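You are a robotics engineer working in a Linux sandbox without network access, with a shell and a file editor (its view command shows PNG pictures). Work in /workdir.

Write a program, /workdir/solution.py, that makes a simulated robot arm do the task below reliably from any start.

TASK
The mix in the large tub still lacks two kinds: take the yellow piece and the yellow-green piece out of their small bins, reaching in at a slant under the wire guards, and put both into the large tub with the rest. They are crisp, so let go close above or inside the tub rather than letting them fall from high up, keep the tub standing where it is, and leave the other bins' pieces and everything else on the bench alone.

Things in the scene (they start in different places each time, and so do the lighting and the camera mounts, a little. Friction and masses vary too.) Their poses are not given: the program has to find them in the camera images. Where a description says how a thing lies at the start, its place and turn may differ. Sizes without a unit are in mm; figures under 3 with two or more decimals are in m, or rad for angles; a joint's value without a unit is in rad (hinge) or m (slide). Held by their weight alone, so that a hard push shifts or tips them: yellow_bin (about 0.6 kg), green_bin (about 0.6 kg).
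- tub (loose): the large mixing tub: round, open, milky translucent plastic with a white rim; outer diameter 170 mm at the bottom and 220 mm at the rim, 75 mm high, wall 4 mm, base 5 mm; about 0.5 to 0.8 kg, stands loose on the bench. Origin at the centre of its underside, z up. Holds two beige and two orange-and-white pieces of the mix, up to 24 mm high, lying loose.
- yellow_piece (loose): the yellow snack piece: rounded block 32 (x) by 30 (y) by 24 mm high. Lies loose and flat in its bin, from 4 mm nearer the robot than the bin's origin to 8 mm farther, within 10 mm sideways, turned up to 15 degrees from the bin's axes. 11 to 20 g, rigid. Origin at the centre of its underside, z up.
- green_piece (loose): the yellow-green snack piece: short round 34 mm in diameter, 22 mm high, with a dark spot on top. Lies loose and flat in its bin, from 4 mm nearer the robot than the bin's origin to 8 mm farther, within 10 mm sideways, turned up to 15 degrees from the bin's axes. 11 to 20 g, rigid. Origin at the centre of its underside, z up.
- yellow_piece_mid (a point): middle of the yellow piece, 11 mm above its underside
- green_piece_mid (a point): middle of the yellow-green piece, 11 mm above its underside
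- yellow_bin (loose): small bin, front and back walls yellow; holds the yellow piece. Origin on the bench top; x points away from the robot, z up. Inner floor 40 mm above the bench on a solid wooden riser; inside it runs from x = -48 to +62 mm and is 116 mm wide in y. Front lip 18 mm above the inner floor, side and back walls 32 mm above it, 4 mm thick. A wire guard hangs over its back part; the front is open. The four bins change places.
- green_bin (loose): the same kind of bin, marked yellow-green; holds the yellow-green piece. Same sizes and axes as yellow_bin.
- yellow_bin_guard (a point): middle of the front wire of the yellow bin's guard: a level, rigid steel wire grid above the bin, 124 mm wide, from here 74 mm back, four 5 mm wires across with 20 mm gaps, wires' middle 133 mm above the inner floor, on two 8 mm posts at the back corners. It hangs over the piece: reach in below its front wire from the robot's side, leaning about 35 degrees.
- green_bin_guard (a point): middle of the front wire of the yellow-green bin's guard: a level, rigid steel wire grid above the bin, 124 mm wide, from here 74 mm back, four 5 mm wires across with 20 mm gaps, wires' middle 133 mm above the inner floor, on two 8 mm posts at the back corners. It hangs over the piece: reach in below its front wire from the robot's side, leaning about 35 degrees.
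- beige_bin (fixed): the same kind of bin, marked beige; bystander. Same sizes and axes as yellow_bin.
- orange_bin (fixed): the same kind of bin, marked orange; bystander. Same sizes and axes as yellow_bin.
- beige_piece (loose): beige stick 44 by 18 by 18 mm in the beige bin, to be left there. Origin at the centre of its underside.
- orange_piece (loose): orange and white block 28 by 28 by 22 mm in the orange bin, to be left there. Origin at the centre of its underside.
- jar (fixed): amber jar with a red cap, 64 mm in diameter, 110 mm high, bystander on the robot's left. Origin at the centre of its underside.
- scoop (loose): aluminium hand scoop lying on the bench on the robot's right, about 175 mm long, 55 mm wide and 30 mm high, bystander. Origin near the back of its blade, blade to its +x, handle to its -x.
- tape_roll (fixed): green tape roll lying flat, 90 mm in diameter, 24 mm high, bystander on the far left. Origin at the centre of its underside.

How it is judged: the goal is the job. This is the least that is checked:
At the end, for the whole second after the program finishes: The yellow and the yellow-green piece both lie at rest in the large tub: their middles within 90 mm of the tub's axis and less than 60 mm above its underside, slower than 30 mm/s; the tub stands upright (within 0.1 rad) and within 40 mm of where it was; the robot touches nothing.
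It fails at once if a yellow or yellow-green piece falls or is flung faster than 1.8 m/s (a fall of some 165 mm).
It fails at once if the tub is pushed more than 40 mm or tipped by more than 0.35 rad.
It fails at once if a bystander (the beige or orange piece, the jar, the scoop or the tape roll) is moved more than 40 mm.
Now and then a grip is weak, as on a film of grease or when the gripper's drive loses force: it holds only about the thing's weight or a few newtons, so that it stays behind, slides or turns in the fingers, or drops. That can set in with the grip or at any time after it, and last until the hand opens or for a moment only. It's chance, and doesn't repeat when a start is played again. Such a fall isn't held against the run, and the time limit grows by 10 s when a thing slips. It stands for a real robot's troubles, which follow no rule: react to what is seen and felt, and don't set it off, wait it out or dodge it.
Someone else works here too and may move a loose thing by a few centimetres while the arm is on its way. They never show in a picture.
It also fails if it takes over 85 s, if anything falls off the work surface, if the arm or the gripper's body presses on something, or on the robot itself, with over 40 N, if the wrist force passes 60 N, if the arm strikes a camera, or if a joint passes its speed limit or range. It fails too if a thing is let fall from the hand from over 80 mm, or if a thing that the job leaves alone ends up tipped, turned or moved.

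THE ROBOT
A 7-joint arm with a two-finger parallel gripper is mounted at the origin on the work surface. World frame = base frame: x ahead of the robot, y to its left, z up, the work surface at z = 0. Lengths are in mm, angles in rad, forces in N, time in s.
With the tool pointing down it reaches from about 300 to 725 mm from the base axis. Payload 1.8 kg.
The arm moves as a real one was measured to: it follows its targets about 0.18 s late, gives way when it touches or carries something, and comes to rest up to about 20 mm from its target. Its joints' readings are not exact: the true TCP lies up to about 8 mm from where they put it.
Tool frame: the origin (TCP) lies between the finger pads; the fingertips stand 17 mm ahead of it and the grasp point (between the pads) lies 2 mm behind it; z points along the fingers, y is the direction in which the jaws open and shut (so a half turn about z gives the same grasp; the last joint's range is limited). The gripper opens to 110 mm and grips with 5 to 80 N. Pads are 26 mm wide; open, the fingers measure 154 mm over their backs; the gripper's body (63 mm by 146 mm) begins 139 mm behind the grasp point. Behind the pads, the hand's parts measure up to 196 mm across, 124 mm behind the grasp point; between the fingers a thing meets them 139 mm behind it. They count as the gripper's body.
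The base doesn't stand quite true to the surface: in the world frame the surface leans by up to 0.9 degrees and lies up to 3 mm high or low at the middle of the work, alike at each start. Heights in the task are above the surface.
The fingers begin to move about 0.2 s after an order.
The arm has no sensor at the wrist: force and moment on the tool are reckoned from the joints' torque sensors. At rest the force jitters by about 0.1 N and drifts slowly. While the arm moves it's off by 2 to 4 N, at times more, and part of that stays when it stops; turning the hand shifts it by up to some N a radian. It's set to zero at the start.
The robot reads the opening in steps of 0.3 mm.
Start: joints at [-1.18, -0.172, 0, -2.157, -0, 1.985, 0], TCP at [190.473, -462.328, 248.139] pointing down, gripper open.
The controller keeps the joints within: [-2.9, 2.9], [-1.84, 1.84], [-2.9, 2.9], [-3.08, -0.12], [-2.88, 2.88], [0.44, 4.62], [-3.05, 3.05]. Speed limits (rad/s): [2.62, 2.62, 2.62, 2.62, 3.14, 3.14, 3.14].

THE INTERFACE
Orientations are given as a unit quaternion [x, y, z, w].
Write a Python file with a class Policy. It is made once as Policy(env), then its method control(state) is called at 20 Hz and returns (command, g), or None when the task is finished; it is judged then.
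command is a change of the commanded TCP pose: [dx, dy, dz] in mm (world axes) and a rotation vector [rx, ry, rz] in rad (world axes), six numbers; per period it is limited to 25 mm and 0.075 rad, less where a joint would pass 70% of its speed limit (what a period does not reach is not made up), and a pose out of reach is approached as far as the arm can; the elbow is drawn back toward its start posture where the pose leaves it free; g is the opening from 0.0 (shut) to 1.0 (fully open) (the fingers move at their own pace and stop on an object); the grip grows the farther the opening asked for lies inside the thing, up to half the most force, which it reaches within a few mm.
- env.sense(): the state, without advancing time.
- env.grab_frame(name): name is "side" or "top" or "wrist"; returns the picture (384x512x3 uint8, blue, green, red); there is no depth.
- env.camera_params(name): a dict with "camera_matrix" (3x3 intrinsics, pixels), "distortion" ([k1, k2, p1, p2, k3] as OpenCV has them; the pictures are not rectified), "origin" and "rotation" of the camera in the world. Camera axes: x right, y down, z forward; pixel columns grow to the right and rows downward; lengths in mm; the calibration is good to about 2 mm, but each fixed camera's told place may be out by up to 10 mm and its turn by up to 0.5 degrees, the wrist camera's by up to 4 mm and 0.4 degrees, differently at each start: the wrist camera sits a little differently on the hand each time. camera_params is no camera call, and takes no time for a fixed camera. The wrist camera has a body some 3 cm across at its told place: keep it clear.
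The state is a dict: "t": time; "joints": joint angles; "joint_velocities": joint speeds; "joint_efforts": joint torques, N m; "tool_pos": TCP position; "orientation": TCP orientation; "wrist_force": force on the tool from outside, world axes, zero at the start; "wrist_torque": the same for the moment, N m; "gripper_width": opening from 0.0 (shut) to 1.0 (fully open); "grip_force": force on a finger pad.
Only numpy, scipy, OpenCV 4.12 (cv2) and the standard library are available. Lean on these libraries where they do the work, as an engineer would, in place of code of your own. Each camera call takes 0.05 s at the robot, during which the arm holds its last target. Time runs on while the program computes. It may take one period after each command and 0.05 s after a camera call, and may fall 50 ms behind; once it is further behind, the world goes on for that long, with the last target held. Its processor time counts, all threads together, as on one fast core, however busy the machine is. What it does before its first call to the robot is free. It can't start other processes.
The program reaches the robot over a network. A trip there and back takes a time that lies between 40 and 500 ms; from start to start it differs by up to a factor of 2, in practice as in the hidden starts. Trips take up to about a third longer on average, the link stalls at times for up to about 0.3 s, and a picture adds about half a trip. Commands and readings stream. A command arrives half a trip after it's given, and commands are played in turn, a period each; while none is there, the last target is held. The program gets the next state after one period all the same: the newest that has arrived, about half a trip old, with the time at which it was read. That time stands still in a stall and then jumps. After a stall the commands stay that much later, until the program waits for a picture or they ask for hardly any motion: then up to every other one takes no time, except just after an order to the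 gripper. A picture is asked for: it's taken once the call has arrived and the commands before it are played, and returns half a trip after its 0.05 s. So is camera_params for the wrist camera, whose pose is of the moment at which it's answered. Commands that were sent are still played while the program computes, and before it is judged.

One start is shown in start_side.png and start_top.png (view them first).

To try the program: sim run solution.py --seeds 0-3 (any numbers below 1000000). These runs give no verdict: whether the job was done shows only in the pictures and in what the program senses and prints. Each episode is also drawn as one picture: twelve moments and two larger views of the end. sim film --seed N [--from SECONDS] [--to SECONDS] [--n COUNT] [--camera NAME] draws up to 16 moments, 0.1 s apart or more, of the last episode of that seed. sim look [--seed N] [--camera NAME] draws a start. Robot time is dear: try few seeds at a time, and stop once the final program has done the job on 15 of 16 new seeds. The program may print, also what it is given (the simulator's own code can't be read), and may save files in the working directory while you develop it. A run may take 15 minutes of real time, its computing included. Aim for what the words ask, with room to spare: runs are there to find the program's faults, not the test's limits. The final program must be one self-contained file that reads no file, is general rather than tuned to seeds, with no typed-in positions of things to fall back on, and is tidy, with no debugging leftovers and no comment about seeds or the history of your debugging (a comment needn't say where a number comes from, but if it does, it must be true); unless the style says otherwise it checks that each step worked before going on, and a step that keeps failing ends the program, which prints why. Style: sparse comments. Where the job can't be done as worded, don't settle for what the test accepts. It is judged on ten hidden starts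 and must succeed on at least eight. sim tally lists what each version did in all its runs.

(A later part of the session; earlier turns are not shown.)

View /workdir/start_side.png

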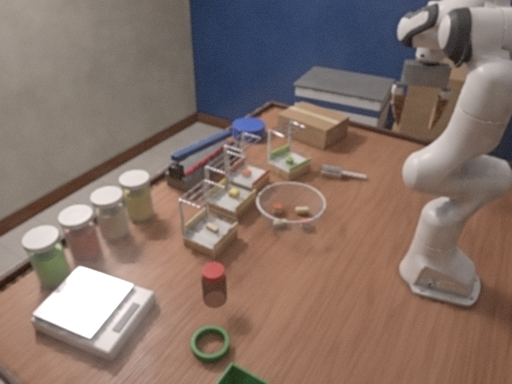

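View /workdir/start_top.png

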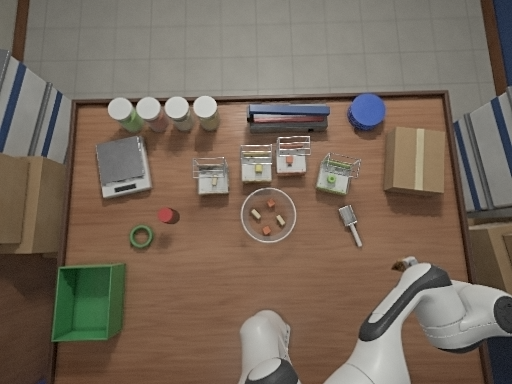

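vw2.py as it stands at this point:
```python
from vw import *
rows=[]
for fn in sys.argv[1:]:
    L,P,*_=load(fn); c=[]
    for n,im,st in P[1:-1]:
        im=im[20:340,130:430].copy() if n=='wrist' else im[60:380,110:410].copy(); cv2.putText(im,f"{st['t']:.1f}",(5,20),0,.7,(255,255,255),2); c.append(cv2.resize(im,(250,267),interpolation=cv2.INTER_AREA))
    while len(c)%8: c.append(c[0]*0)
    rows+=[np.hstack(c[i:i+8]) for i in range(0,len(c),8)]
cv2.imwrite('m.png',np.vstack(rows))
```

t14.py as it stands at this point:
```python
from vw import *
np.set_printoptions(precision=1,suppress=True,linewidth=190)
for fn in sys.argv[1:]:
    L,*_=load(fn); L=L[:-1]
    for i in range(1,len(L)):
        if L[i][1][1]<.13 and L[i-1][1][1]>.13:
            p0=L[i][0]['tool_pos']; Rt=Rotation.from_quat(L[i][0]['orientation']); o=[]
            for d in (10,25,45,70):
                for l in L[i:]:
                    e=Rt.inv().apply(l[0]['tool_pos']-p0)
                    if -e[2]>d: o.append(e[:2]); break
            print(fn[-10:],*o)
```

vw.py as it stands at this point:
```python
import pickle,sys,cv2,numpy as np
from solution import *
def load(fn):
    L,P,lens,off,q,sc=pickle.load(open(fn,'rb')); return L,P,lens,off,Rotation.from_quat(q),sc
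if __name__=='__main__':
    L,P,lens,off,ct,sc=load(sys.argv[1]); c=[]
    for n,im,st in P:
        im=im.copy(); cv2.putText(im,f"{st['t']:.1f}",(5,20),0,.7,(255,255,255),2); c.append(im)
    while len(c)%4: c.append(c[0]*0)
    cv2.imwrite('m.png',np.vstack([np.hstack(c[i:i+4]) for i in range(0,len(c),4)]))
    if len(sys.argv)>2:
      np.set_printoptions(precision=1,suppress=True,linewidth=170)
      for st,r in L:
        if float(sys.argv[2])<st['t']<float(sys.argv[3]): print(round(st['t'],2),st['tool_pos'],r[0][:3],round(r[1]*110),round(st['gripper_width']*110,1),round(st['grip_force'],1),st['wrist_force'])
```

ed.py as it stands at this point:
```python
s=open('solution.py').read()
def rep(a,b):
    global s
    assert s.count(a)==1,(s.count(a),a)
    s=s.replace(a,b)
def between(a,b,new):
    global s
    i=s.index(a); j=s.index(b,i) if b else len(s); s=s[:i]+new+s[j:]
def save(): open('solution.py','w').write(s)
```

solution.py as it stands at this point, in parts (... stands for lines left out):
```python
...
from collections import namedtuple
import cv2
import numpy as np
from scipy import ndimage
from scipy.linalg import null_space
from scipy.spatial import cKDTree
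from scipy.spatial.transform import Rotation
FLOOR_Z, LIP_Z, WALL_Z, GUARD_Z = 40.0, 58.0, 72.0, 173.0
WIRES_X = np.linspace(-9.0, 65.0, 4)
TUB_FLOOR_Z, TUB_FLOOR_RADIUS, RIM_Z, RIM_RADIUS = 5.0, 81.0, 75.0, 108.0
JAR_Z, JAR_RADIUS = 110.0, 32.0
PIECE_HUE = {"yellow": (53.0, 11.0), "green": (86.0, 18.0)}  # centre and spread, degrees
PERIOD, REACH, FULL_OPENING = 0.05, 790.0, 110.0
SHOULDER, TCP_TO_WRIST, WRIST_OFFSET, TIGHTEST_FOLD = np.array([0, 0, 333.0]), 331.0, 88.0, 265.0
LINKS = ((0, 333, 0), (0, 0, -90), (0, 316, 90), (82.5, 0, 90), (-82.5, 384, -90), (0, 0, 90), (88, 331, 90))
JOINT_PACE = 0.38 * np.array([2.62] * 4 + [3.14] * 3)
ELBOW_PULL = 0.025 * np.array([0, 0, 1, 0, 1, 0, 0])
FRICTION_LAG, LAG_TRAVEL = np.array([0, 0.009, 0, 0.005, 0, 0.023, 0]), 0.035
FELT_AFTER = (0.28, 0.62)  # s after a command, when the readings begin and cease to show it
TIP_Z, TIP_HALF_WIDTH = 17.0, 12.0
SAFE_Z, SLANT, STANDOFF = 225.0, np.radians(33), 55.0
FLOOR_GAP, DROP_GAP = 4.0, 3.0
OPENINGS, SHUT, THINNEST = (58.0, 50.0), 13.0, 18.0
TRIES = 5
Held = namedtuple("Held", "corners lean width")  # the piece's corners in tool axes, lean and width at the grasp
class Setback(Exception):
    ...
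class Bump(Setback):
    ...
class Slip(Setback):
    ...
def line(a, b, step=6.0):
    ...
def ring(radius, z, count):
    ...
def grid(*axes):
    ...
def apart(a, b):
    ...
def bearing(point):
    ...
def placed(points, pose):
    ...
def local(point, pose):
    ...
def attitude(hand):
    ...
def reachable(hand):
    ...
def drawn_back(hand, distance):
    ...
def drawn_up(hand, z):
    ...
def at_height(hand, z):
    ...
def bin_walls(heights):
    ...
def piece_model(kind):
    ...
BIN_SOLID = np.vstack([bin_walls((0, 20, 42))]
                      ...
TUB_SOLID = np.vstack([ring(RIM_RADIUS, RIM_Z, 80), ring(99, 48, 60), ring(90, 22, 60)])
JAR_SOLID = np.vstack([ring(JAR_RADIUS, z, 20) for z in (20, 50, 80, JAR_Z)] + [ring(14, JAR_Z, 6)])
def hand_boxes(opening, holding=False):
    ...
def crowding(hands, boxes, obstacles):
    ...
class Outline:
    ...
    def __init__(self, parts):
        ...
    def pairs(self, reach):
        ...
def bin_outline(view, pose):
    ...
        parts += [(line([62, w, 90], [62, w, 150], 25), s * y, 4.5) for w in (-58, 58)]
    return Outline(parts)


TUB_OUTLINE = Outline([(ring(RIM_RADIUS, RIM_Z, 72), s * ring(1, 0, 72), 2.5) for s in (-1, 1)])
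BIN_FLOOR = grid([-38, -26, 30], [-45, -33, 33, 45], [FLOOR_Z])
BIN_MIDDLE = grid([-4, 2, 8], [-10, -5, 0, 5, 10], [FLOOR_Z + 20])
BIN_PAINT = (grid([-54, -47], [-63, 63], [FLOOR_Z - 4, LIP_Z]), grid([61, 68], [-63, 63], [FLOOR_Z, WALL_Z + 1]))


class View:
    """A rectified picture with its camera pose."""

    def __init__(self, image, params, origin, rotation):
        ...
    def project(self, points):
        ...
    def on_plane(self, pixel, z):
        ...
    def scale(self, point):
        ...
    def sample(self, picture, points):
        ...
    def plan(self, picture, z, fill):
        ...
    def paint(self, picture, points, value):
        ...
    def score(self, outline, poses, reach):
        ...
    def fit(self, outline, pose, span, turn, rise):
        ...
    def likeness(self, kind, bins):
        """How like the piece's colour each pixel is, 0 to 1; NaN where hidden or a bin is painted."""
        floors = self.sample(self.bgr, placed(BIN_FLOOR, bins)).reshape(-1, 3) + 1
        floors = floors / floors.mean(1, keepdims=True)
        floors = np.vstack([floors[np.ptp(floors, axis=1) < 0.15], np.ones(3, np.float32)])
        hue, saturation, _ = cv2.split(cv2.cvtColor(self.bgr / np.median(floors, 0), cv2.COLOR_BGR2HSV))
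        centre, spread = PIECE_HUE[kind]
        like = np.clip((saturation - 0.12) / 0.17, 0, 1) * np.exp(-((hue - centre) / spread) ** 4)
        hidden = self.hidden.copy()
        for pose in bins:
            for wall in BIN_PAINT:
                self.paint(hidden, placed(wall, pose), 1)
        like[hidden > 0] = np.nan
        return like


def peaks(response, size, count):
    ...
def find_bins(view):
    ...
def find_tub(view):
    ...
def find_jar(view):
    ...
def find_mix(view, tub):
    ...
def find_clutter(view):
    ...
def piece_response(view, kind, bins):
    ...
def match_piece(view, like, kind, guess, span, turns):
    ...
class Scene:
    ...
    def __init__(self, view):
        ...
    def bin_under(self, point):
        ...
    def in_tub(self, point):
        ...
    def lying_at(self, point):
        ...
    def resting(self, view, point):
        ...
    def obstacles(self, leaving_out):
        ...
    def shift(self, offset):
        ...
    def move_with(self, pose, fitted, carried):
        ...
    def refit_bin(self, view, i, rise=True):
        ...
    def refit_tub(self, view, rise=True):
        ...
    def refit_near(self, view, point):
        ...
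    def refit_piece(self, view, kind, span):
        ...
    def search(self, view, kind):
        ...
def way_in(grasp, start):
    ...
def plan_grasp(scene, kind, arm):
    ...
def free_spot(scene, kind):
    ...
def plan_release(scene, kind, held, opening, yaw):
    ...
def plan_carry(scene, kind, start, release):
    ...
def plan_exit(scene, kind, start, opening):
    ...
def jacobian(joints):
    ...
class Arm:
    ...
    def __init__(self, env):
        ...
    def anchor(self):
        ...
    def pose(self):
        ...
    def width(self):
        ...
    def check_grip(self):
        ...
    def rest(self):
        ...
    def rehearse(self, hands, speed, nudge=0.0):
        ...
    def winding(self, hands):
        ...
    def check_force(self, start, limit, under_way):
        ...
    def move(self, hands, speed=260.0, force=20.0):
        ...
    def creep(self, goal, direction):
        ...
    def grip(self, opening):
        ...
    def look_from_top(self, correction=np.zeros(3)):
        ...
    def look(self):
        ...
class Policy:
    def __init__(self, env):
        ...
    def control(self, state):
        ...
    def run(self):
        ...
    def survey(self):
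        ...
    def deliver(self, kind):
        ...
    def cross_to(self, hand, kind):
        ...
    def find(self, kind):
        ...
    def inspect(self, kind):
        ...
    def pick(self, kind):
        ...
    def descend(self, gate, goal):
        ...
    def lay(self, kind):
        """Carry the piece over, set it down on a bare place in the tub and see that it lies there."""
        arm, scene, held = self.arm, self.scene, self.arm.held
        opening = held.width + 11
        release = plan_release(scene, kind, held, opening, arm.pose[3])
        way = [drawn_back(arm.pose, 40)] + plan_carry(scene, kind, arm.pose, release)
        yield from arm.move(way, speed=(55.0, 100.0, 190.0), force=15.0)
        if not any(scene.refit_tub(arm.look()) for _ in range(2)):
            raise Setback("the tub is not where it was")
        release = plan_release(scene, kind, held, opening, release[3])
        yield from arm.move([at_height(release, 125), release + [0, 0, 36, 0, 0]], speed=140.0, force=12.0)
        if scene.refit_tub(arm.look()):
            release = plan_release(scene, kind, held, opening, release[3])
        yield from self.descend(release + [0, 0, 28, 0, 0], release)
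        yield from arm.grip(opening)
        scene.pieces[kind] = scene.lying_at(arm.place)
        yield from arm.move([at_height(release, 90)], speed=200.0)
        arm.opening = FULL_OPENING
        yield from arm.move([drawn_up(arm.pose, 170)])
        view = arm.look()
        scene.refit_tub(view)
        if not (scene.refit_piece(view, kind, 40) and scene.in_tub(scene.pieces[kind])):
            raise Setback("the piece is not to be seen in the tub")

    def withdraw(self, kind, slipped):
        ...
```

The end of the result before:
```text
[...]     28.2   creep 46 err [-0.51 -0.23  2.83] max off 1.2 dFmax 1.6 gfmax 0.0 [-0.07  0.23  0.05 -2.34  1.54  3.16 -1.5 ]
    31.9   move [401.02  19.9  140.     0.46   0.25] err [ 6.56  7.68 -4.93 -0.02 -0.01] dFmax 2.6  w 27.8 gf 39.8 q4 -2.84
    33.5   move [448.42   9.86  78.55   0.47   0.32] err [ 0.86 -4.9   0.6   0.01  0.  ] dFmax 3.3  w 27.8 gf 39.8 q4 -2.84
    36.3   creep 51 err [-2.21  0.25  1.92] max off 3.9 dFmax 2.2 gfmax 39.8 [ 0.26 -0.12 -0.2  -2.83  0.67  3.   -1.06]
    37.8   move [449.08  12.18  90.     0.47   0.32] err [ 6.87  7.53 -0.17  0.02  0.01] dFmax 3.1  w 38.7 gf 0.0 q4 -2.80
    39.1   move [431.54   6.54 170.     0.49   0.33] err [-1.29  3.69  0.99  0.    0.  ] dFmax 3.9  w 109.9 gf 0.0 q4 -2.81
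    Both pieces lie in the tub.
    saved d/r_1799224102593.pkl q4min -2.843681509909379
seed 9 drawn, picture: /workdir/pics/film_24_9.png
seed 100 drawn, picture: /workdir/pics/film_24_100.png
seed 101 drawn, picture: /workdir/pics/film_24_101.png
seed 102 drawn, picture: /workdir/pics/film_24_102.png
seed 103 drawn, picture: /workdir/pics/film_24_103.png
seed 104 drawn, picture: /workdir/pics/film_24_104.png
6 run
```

```bash
cd /workdir; F=$(grep saved o1.txt | awk '{print $2}'); python3 vw2.py $F; python3 t14.py $F; python3 vw.py d/r_1799224104748.pkl >/dev/null; cp m.png m0.png; python3 vw2.py $F
```

View /workdir/m0.png

```text
971087.pkl [9.7 7.9] [12.9  5.7] [13.2  1. ] [11.7 -1.9]
971087.pkl [10.2  1.4] [8.7 3.8] [7.1 5.6] [ 1.7 15.6]
982570.pkl [ 6.4 -2.2] [ 4.9 -2.9] [ 0.6 -3.2] [-2.1 -4. ]
982570.pkl [ 9.4 -4.8] [10.2 -1.2] [9.6 2.9] [ 6.4 11.7]
964176.pkl [12.1  5.8] [12.1  6.1] [13.5  2.3] [13.4 -2.1]
964176.pkl [10.9 -3.4] [ 9.4 -0.1] [5.8 2.7] [5.  7.5]
980772.pkl [11.1  6.9] [14.6  5.2] [14.7  0. ] [15.5 -0.5]
980772.pkl [9.  0.2] [ 7.1 -0.2] [ 4.8 -1. ] [ 3.4 -1.5]
104748.pkl [8.3 1.7] [10.8  1.5] [8.6 0.9] [8.3 0.9]
104748.pkl [10.7 -4.3] [15.6 -3.6] [16.6 -0.8] [16.8  0.2]
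102593.pkl [10.5  7.5] [12.4  5.5] [12.5 -0.4] [13.  -3.5]
102593.pkl [10.3  5.4] [12.1  4.5] [13.5  4.6] [ 7.6 -5.1]
```

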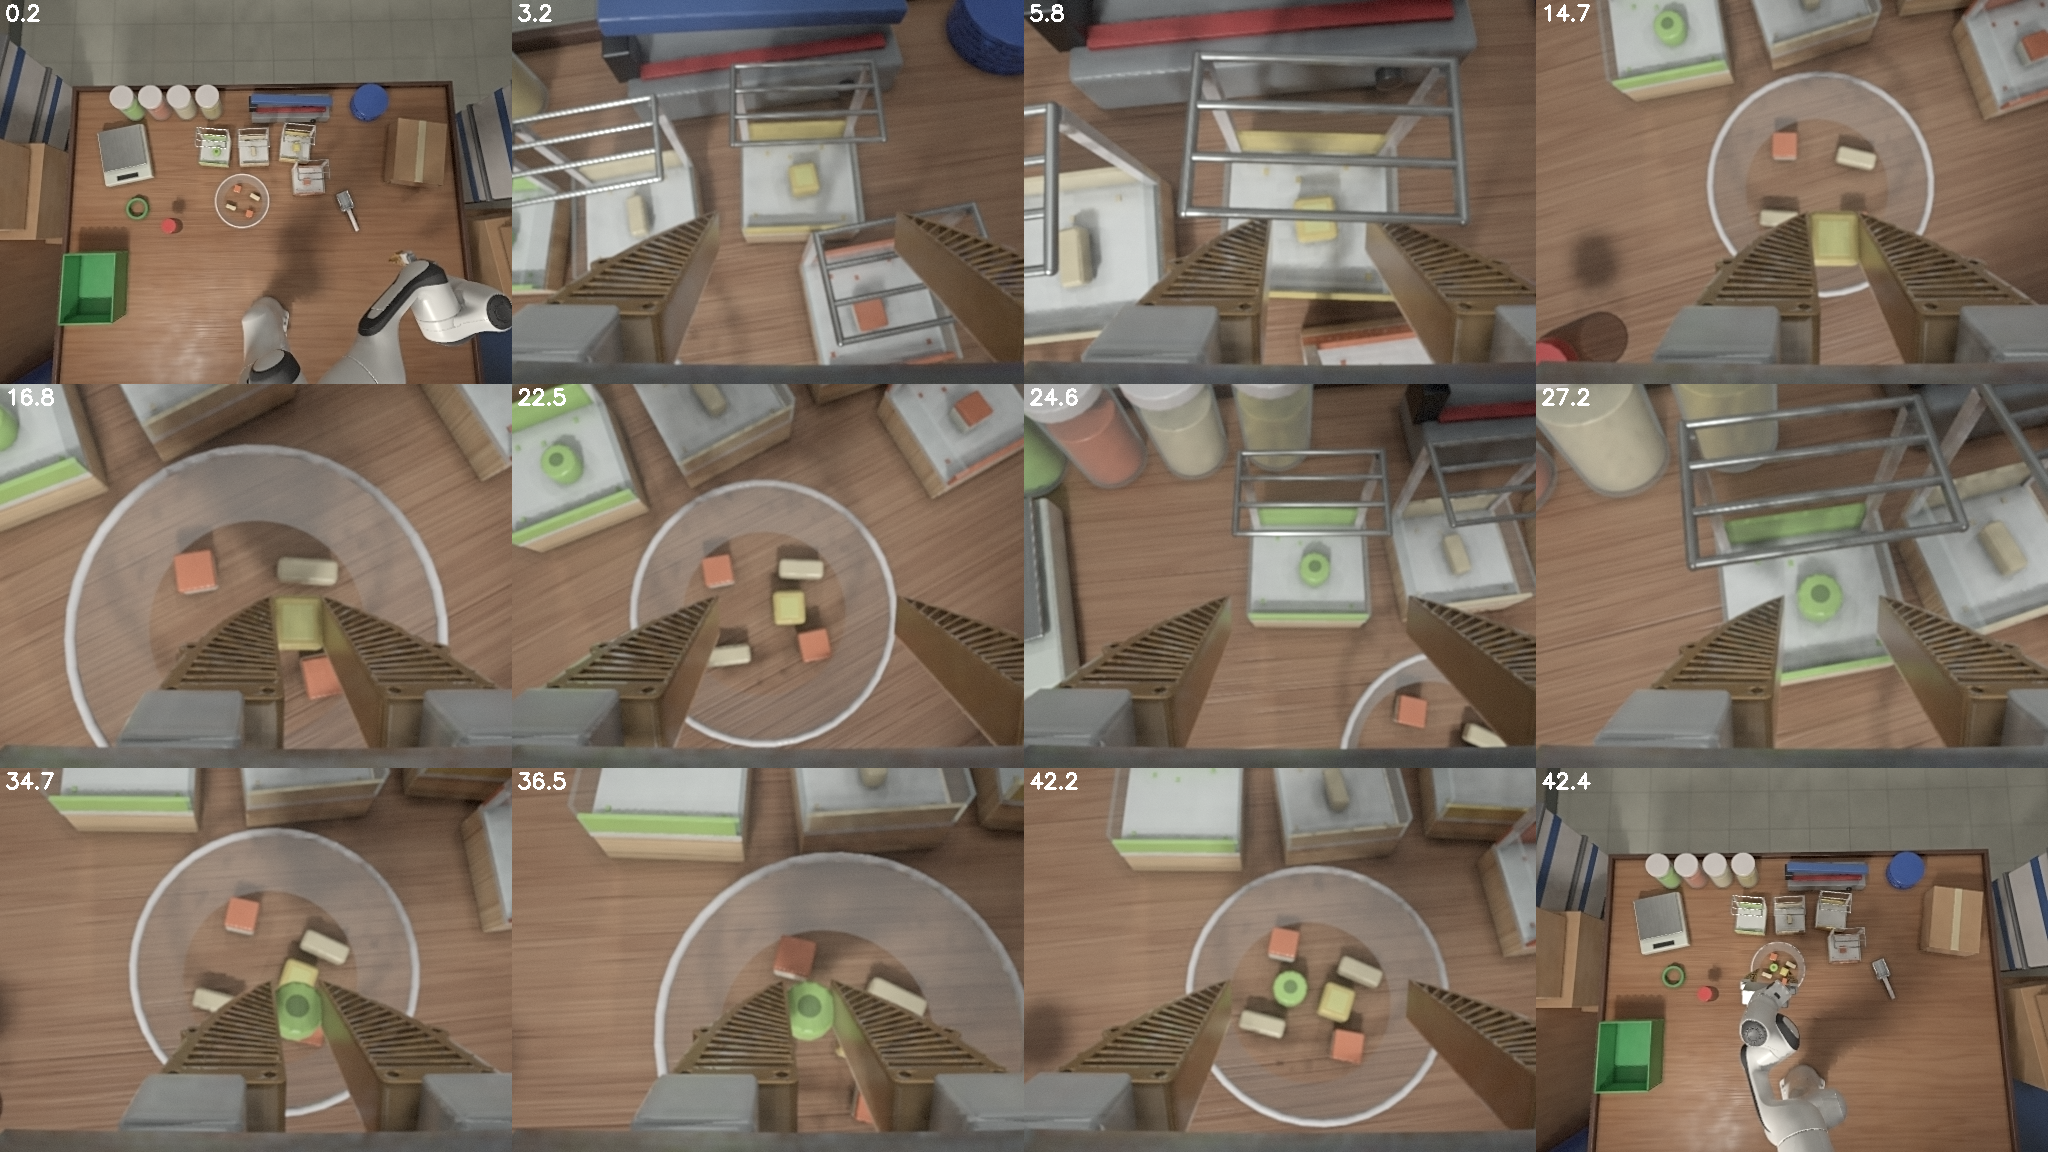

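```bash
cd /workdir; python3 - <<'E'
from ed import *
rep('''            for wall in BIN_PAINT:
                self.paint(hidden, placed(wall, pose), 1)
''','''            for part in BIN_PAINT + (BIN_WIRES if self.scale(pose) > 0.5 else []):
                self.paint(hidden, placed(part, pose), 1)
''')
rep("BIN_PAINT = (grid([-54, -47], [-63, 63], [FLOOR_Z - 4, LIP_Z]), grid([61, 68], [-63, 63], [FLOOR_Z, WALL_Z + 1]))",
"BIN_PAINT = [grid([-54, -47], [-63, 63], [FLOOR_Z - 4, LIP_Z]), grid([61, 68], [-63, 63], [FLOOR_Z, WALL_Z + 1])]\nBIN_WIRES = [grid([x - 3, x + 3], [-62, 62], [GUARD_Z]) for x in WIRES_X]")
rep("NaN where hidden or a bin is painted","NaN where hidden or on a bin's paint")
rep('''        way = [drawn_back(arm.pose, 40)] + plan_carry(scene, kind, arm.pose, release)
''','''        # On reversing, joint friction makes the hand stray toward the guard; aim below the axis.
        start = arm.pose - np.r_[arm.turn.apply([7, 0, 0]), 0, 0]
        way = [drawn_back(start, 40)] + plan_carry(scene, kind, start, release)
''')
save()
E
cat > x_drop.py <<'E'
_c0=Policy.control; _S=dict(n=0,left=0,p0=None,was=None)
def _ctl(s,st):
    r=_c0(s,st)
    if r is None: return r
    h=s.arm.held
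    if h is not None and h is not _S['was']:
        _S['was']=h; _S['p0']=st['tool_pos'].copy(); _S['n']+=1
        if _S['n']==1: _S['rng']=np.random.default_rng(int(abs(st['tool_pos'][1])*100))
        _S['d']=_S['rng'].uniform(DLO,DHI) if _S['n']==1 else 1e9
    if h is not None and np.linalg.norm(st['tool_pos']-_S['p0'])>_S['d']:
        _S['d']=1e9; _S['left']=5; print(_T(),'INJECT drop at',st['tool_pos'])
    if _S['left']: _S['left']-=1; return r[0],0.36
    return r
Policy.control=_ctl
DLO,DHI=0,130
E
python3 mkdbg.py x_drop.py; sim run dbg.py --seeds 200-205 > o2.txt 2>&1; cat > sm.sh <<'E'
grep -E "seed .*:|peaks|try|Stop|Both|saved|Error|Trace|line |search|INJECT|Touched|$2" $1 | grep -v drawn | sed 's/np.float..//g; s/(forces.*limit)//'
E
bash sm.sh o2.txt "match_piece|plan_grasp"
```

```text
seed 200: ran (82.32 s, 1.54 s of it while the program computed)
  peaks : {'wrist_N': 8.59, 'joint_speed': 0.5}
    3.5 match_piece yellow [655.52   2.42  40.8    3.01] q 0.69 cpu 0.05
    3.5 plan_grasp (array([653.35,   2.24,  65.59,   0.08,   0.58]), (58.0)) clr ((0.0), (6.1833677)) cpu 0.41
    5.9 match_piece yellow [655.35   3.81  40.1    3.01] q 0.72 cpu 0.08
    5.9 plan_grasp (array([653.18,   3.64,  64.9 ,   0.08,   0.58]), (58.0)) clr ((0.0), (6.227236)) cpu 0.11
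    10.2 INJECT drop at [604.98   8.16 127.04]
    yellow piece, try 1: the piece slipped from the fingers.
    15.8 match_piece yellow [511.94  49.66   5.29   0.52] q 0.29 cpu 0.06
    18.6 search [array([511.98,  49.73,   5.29,   0.  ]), array([852.45, 552.82,   5.29,   0.  ])] cpu 0.45
    21.9 match_piece yellow [511.86  48.56   6.67   0.79] q 0.42 cpu 0.05
    26.8 match_piece yellow [720.72 569.78   6.67   0.65] q 0.21 cpu 0.05
    yellow piece, try 2: the piece is nowhere in sight.
    31.0 match_piece yellow [716.83 577.17   6.67   0.65] q 0.21 cpu 0.06
    36.1 search [array([511.84,  49.75,   6.67,   0.  ]), array([851.96, 552.3 ,   6.67,   0.  ])] cpu 0.37
    39.7 match_piece yellow [511.95  49.72   5.88   0.65] q 0.38 cpu 0.05
    44.1 match_piece yellow [717.77 577.53   5.88   2.36] q 0.21 cpu 0.05
    yellow piece, try 3: the piece is nowhere in sight.
    48.1 match_piece yellow [744.87 596.09   5.88   0.79] q 0.21 cpu 0.05
    53.4 search [array([511.92,  49.74,   5.88,   0.  ]), array([852.24, 552.6 ,   5.88,   0.  ])] cpu 0.46
    56.8 match_piece yellow [512.01  49.72   5.2    0.65] q 0.39 cpu 0.06
    62.0 match_piece yellow [737.2  583.07   5.2    2.36] q 0.21 cpu 0.06
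    yellow piece, try 4: the piece is nowhere in sight.
    64.0 match_piece yellow [712.68 572.93   5.2    0.79] q 0.21 cpu 0.04
    69.4 search [array([511.98,  49.73,   5.2 ,   0.  ]), array([852.49, 552.86,   5.2 ,   0.  ]), array([476.41, 517.28,   5.2 ,   0.  ])] cpu 0.50
    72.7 match_piece yellow [511.9   49.75   5.89   0.65] q 0.38 cpu 0.04
    77.0 match_piece yellow [727.92 590.4    5.89   0.79] q 0.21 cpu 0.05
    80.1 match_piece yellow [353.36 522.82   5.89   1.05] q 0.21 cpu 0.05
    yellow piece, try 5: the piece is nowhere in sight.
    Stopping: the yellow piece is not in the tub after 5 tries.
    saved d/r_1799224454561.pkl q4min -2.7991241497535815
seed 201: ran (52.93 s, 1.73 s of it while the program computed)
  peaks : {'wrist_N': 2.24, 'joint_speed': 0.68}
    3.0 match_piece yellow [ 545.21 -140.84   38.5     3.01] q 0.74 cpu 0.05
    3.0 plan_grasp (array([ 543.08, -140.38,   63.29,   -0.21,    0.58]), (58.0)) clr ((0.0), (6.647958)) cpu 0.65
    6.5 match_piece yellow [ 548.1  -136.52   39.3     3.01] q 0.74 cpu 0.08
    6.5 plan_grasp (array([ 545.97, -136.05,   64.1 ,   -0.22,    0.58]), (58.0)) clr ((0.0), (6.507271)) cpu 0.26
    11.5 INJECT drop at [ 507.74 -136.07  110.4 ]
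    yellow piece, try 1: the piece slipped from the fingers.
    15.7 match_piece yellow [363.09 -59.79   3.72   0.92] q 0.46 cpu 0.05
    15.7 plan_grasp (array([363.09, -59.79,  24.72,   0.59,   0.  ]), (58.0)) clr ((0.0), (13.152067)) cpu 0.39
    18.5 match_piece yellow [362.08 -61.1   -2.17   1.44] q 0.46 cpu 0.07
    18.5 plan_grasp (array([362.08, -61.1 ,  18.83,   0.58,   0.  ]), (58.0)) clr ((0.0), (14.911457)) cpu 0.29
    31.6 match_piece yellow [428.01  48.49   8.12   0.92] q 0.48 cpu 0.05
    33.8 match_piece green [713.09 -99.92  36.99   0.  ] q 0.79 cpu 0.01
    33.8 plan_grasp (array([711.56, -99.59,  61.33,  -0.21,   0.4 ]), (50.0)) clr ((0.7767497), (3.0771608)) cpu 1.37
    36.3 match_piece green [ 711.65 -100.33   36.99    0.  ] q 0.53 cpu 0.01
    36.3 plan_grasp (array([ 710.12, -100.03,   61.33,   -0.19,    0.4 ]), (50.0)) clr ((0.8865013), (3.0521321)) cpu 1.07
    51.4 match_piece green [434.74 101.57  10.22   0.  ] q 0.80 cpu 0.00
    Both pieces lie in the tub.
    saved d/r_1799224346935.pkl q4min -2.8789681076402283
seed 202: ran (51.99 s, 2.09 s of it while the program computed)
  peaks : {'wrist_N': 2.54, 'joint_speed': 0.47}
    3.3 match_piece yellow [ 671.61 -185.05   37.      1.7 ] q 0.75 cpu 0.05
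    3.3 plan_grasp (array([ 669.44, -185.25,   61.79,    0.09,    0.58]), (58.0)) clr ((0.0), (7.370125)) cpu 0.14
    5.5 match_piece yellow [ 672.5  -182.22   37.      0.13] q 0.76 cpu 0.10
    5.5 plan_grasp (array([ 670.33, -182.42,   61.79,    0.09,    0.58]), (58.0)) clr ((0.0), (6.4107094)) cpu 0.15
    10.0 INJECT drop at [ 653.27 -185.97   99.06]
    yellow piece, try 1: the piece slipped from the fingers.
    15.8 match_piece yellow [575.74 -41.71  -3.     3.01] q 0.21 cpu 0.05
    18.4 search [array([ 706.18, -177.55,   41.44,    0.  ])] cpu 0.46
    21.5 match_piece yellow [ 704.05 -177.87   35.56    0.92] q 0.45 cpu 0.05
    21.5 plan_grasp (array([ 701.6 , -178.11,   60.34,    0.1 ,    0.66]), (50.0)) clr ((0.16155888), (6.2950964)) cpu 1.79
    24.7 match_piece yellow [ 704.2  -175.39   36.38    2.36] q 0.36 cpu 0.07
    yellow piece, try 2: the piece was lost from sight on the way in.
    29.0 match_piece yellow [ 705.06 -177.6    36.38    2.36] q 0.41 cpu 0.05
    31.7 search [array([ 706.18, -177.55,   36.38,    0.  ])] cpu 0.50
    34.9 match_piece yellow [ 704.84 -177.61   36.27    2.49] q 0.41 cpu 0.05
    yellow piece, try 3: the piece is nowhere in sight.
    36.6 match_piece yellow [ 704.15 -179.03   36.27    2.23] q 0.44 cpu 0.06
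    39.2 search [array([ 706.18, -177.55,   36.27,    0.  ])] cpu 0.40
    42.3 match_piece yellow [ 705.2  -178.01   36.27    2.36] q 0.41 cpu 0.05
    yellow piece, try 4: the piece is nowhere in sight.
    44.1 match_piece yellow [ 704.06 -177.98   36.27    2.36] q 0.42 cpu 0.05
    46.7 search [array([ 706.18, -177.55,   36.27,    0.  ])] cpu 0.44
    49.8 match_piece yellow [ 705.2  -177.97   36.27    2.36] q 0.41 cpu 0.06
    yellow piece, try 5: the piece is nowhere in sight.
    Stopping: the yellow piece is not in the tub after 5 tries.
    saved d/r_1799224347769.pkl q4min -2.755726629664746
seed 203: ran (57.73 s, 1.32 s of it while the program computed)
  peaks : {'wrist_N': 2.6, 'joint_speed': 0.47}
    3.5 match_piece green [ 689.7  -118.35   34.8     0.  ] q 0.77 cpu 0.00
    3.5 plan_grasp (array([ 687.62, -119.  ,   59.59,    0.3 ,    0.58]), (58.0)) clr ((0.00024603112), (6.173069)) cpu 0.40
    6.3 match_piece green [ 688.18 -116.82   34.08    0.  ] q 0.80 cpu 0.01
    6.3 plan_grasp (array([ 686.1 , -117.46,   58.88,    0.3 ,    0.58]), (58.0)) clr ((0.0), (5.17926)) cpu 0.11
    10.5 INJECT drop at [ 685.24 -124.79   78.54]
    green piece, try 1: the piece slipped from the fingers.
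    15.6 match_piece green [ 669.95 -119.13   35.61    0.  ] q 0.78 cpu 0.01
    15.6 plan_grasp (array([ 667.93, -119.95,   60.4 ,    0.39,    0.58]), (58.0)) clr ((0.005037629), (4.6451187)) cpu 0.57
    18.8 match_piece green [ 669.73 -117.4    34.08    0.  ] q 0.76 cpu 0.00
    18.8 plan_grasp (array([ 667.71, -118.23,   58.87,    0.39,    0.58]), (58.0)) clr ((0.0), (5.1295357)) cpu 0.21
    35.9 match_piece green [ 486.78 -129.04    6.66    0.  ] q 0.79 cpu 0.00
    38.0 match_piece yellow [642.52  82.15  37.05   2.88] q 0.76 cpu 0.05
    38.0 plan_grasp (array([640.35,  82.3 ,  61.84,  -0.07,   0.58]), (58.0)) clr ((0.0), (5.6595364)) cpu 0.29
    40.9 match_piece yellow [640.43  82.22  34.82   3.01] q 0.71 cpu 0.08
    40.9 plan_grasp (array([638.26,  82.36,  59.61,  -0.06,   0.58]), (58.0)) clr ((0.0), (6.1205816)) cpu 0.10
    56.1 match_piece yellow [493.12 -83.62   5.38   0.26] q 0.71 cpu 0.05
    Both pieces lie in the tub.
    saved d/r_1799224378670.pkl q4min -2.839882391622449
seed 204: ran (52.3 s, 1.05 s of it while the program computed)
  peaks : {'wrist_N': 2.48, 'joint_speed': 0.45}
    3.0 match_piece yellow [ 642.5  -274.08   39.3     1.44] q 0.69 cpu 0.05
    3.0 plan_grasp (array([ 640.42, -273.41,   64.09,   -0.31,    0.58]), (58.0)) clr ((0.0), (5.632972)) cpu 0.41
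    5.3 match_piece yellow [ 644.9  -272.06   38.6     0.  ] q 0.73 cpu 0.08
    5.3 plan_grasp (array([ 642.83, -271.39,   63.39,   -0.31,    0.58]), (58.0)) clr ((0.0), (5.79469)) cpu 0.21
    9.2 INJECT drop at [ 642.97 -273.34   76.  ]
    yellow piece, try 1: the piece slipped from the fingers.
    14.2 match_piece yellow [ 626.53 -262.41   40.81    1.44] q 0.68 cpu 0.05
    14.2 plan_grasp (array([ 624.36, -262.17,   65.6 ,   -0.11,    0.58]), (58.0)) clr ((0.0), (7.687625)) cpu 0.15
    16.4 match_piece yellow [ 629.92 -262.27   37.82    3.01] q 0.65 cpu 0.07
    16.4 plan_grasp (array([ 627.75, -262.03,   62.61,   -0.11,    0.58]), (58.0)) clr ((0.0), (8.354295)) cpu 0.10
    31.9 match_piece yellow [433.97 -68.34  10.31   2.09] q 0.67 cpu 0.06
    34.5 match_piece green [ 677.18 -105.36   40.21    0.  ] q 0.77 cpu 0.00
    34.5 plan_grasp (array([ 675.  , -105.43,   65.  ,    0.03,    0.58]), (58.0)) clr ((0.0023302163), (4.778708)) cpu 0.43
    37.2 match_piece green [ 676.88 -106.19   38.71    0.  ] q 0.80 cpu 0.01
    37.2 plan_grasp (array([ 674.7 , -106.24,   63.5 ,    0.02,    0.58]), (58.0)) clr ((0.0023177054), (4.7592874)) cpu 0.11
    50.8 match_piece green [484.89 -61.16   9.54   0.  ] q 0.81 cpu 0.01
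    Both pieces lie in the tub.
    saved d/r_1799224519919.pkl q4min -2.8321384272851993
seed 205: ran (60.75 s, 1.55 s of it while the program computed)
  peaks : {'wrist_N': 2.91, 'joint_speed': 0.44}
    3.8 match_piece green [632.07 -80.51  45.2    0.  ] q 0.73 cpu 0.00
    3.8 plan_grasp (array([629.9 , -80.72,  69.99,   0.1 ,   0.58]), (58.0)) clr ((0.0), (6.466937)) cpu 0.28
    6.1 match_piece green [633.47 -78.96  42.95   0.  ] q 0.78 cpu 0.00
    6.1 plan_grasp (array([631.31, -79.15,  67.74,   0.09,   0.58]), (58.0)) clr ((0.0), (6.6618366)) cpu 0.13
    10.9 INJECT drop at [581.45 -67.55 143.69]
    green piece, try 1: the piece slipped from the fingers.
    16.6 match_piece green [533.11 -23.25   7.37   0.  ] q 0.36 cpu 0.01
    19.5 search [array([537.17, -25.86,   7.37,   0.  ]), array([461.06, 537.32,   7.37,   0.  ])] cpu 0.47
    22.9 match_piece green [533.66 -24.43   8.05   0.  ] q 0.28 cpu 0.01
    26.1 match_piece green [355.72 559.32   8.05   0.  ] q 0.18 cpu 0.01
    green piece, try 2: the piece is nowhere in sight.
    27.8 match_piece green [357.52 565.88   8.05   0.  ] q 0.17 cpu 0.01
    32.1 search [array([537.09, -25.83,   8.05,   0.  ])] cpu 0.49
    35.4 match_piece green [533.87 -23.42   7.27   0.  ] q 0.32 cpu 0.00
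    green piece, try 3: the piece is nowhere in sight.
    37.1 match_piece green [533.74 -24.6    7.27   0.  ] q 0.31 cpu 0.01
    39.8 search [array([537.18, -25.86,   7.27,   0.  ]), array([461.07, 537.36,   7.27,   0.  ])] cpu 0.47
    43.1 match_piece green [534.85 -24.49   7.96   0.  ] q 0.31 cpu 0.00
    46.0 match_piece green [354.79 560.01   7.96   0.  ] q 0.19 cpu 0.00
    green piece, try 4: the piece is nowhere in sight.
    47.8 match_piece green [360.72 566.17   7.96   0.  ] q 0.17 cpu 0.01
    52.1 search [array([537.1 , -25.83,   7.96,   0.  ]), array([461.03, 532.02,   7.96,   0.  ])] cpu 0.49
    55.6 match_piece green [533.78 -23.39   7.96   0.  ] q 0.31 cpu 0.01
    58.6 match_piece green [359.55 558.39   7.96   0.  ] q 0.17 cpu 0.00
    green piece, try 5: the piece is nowhere in sight.
    Stopping: the green piece is not in the tub after 5 tries.
    saved d/r_1799224552575.pkl q4min -2.798322866116435
```

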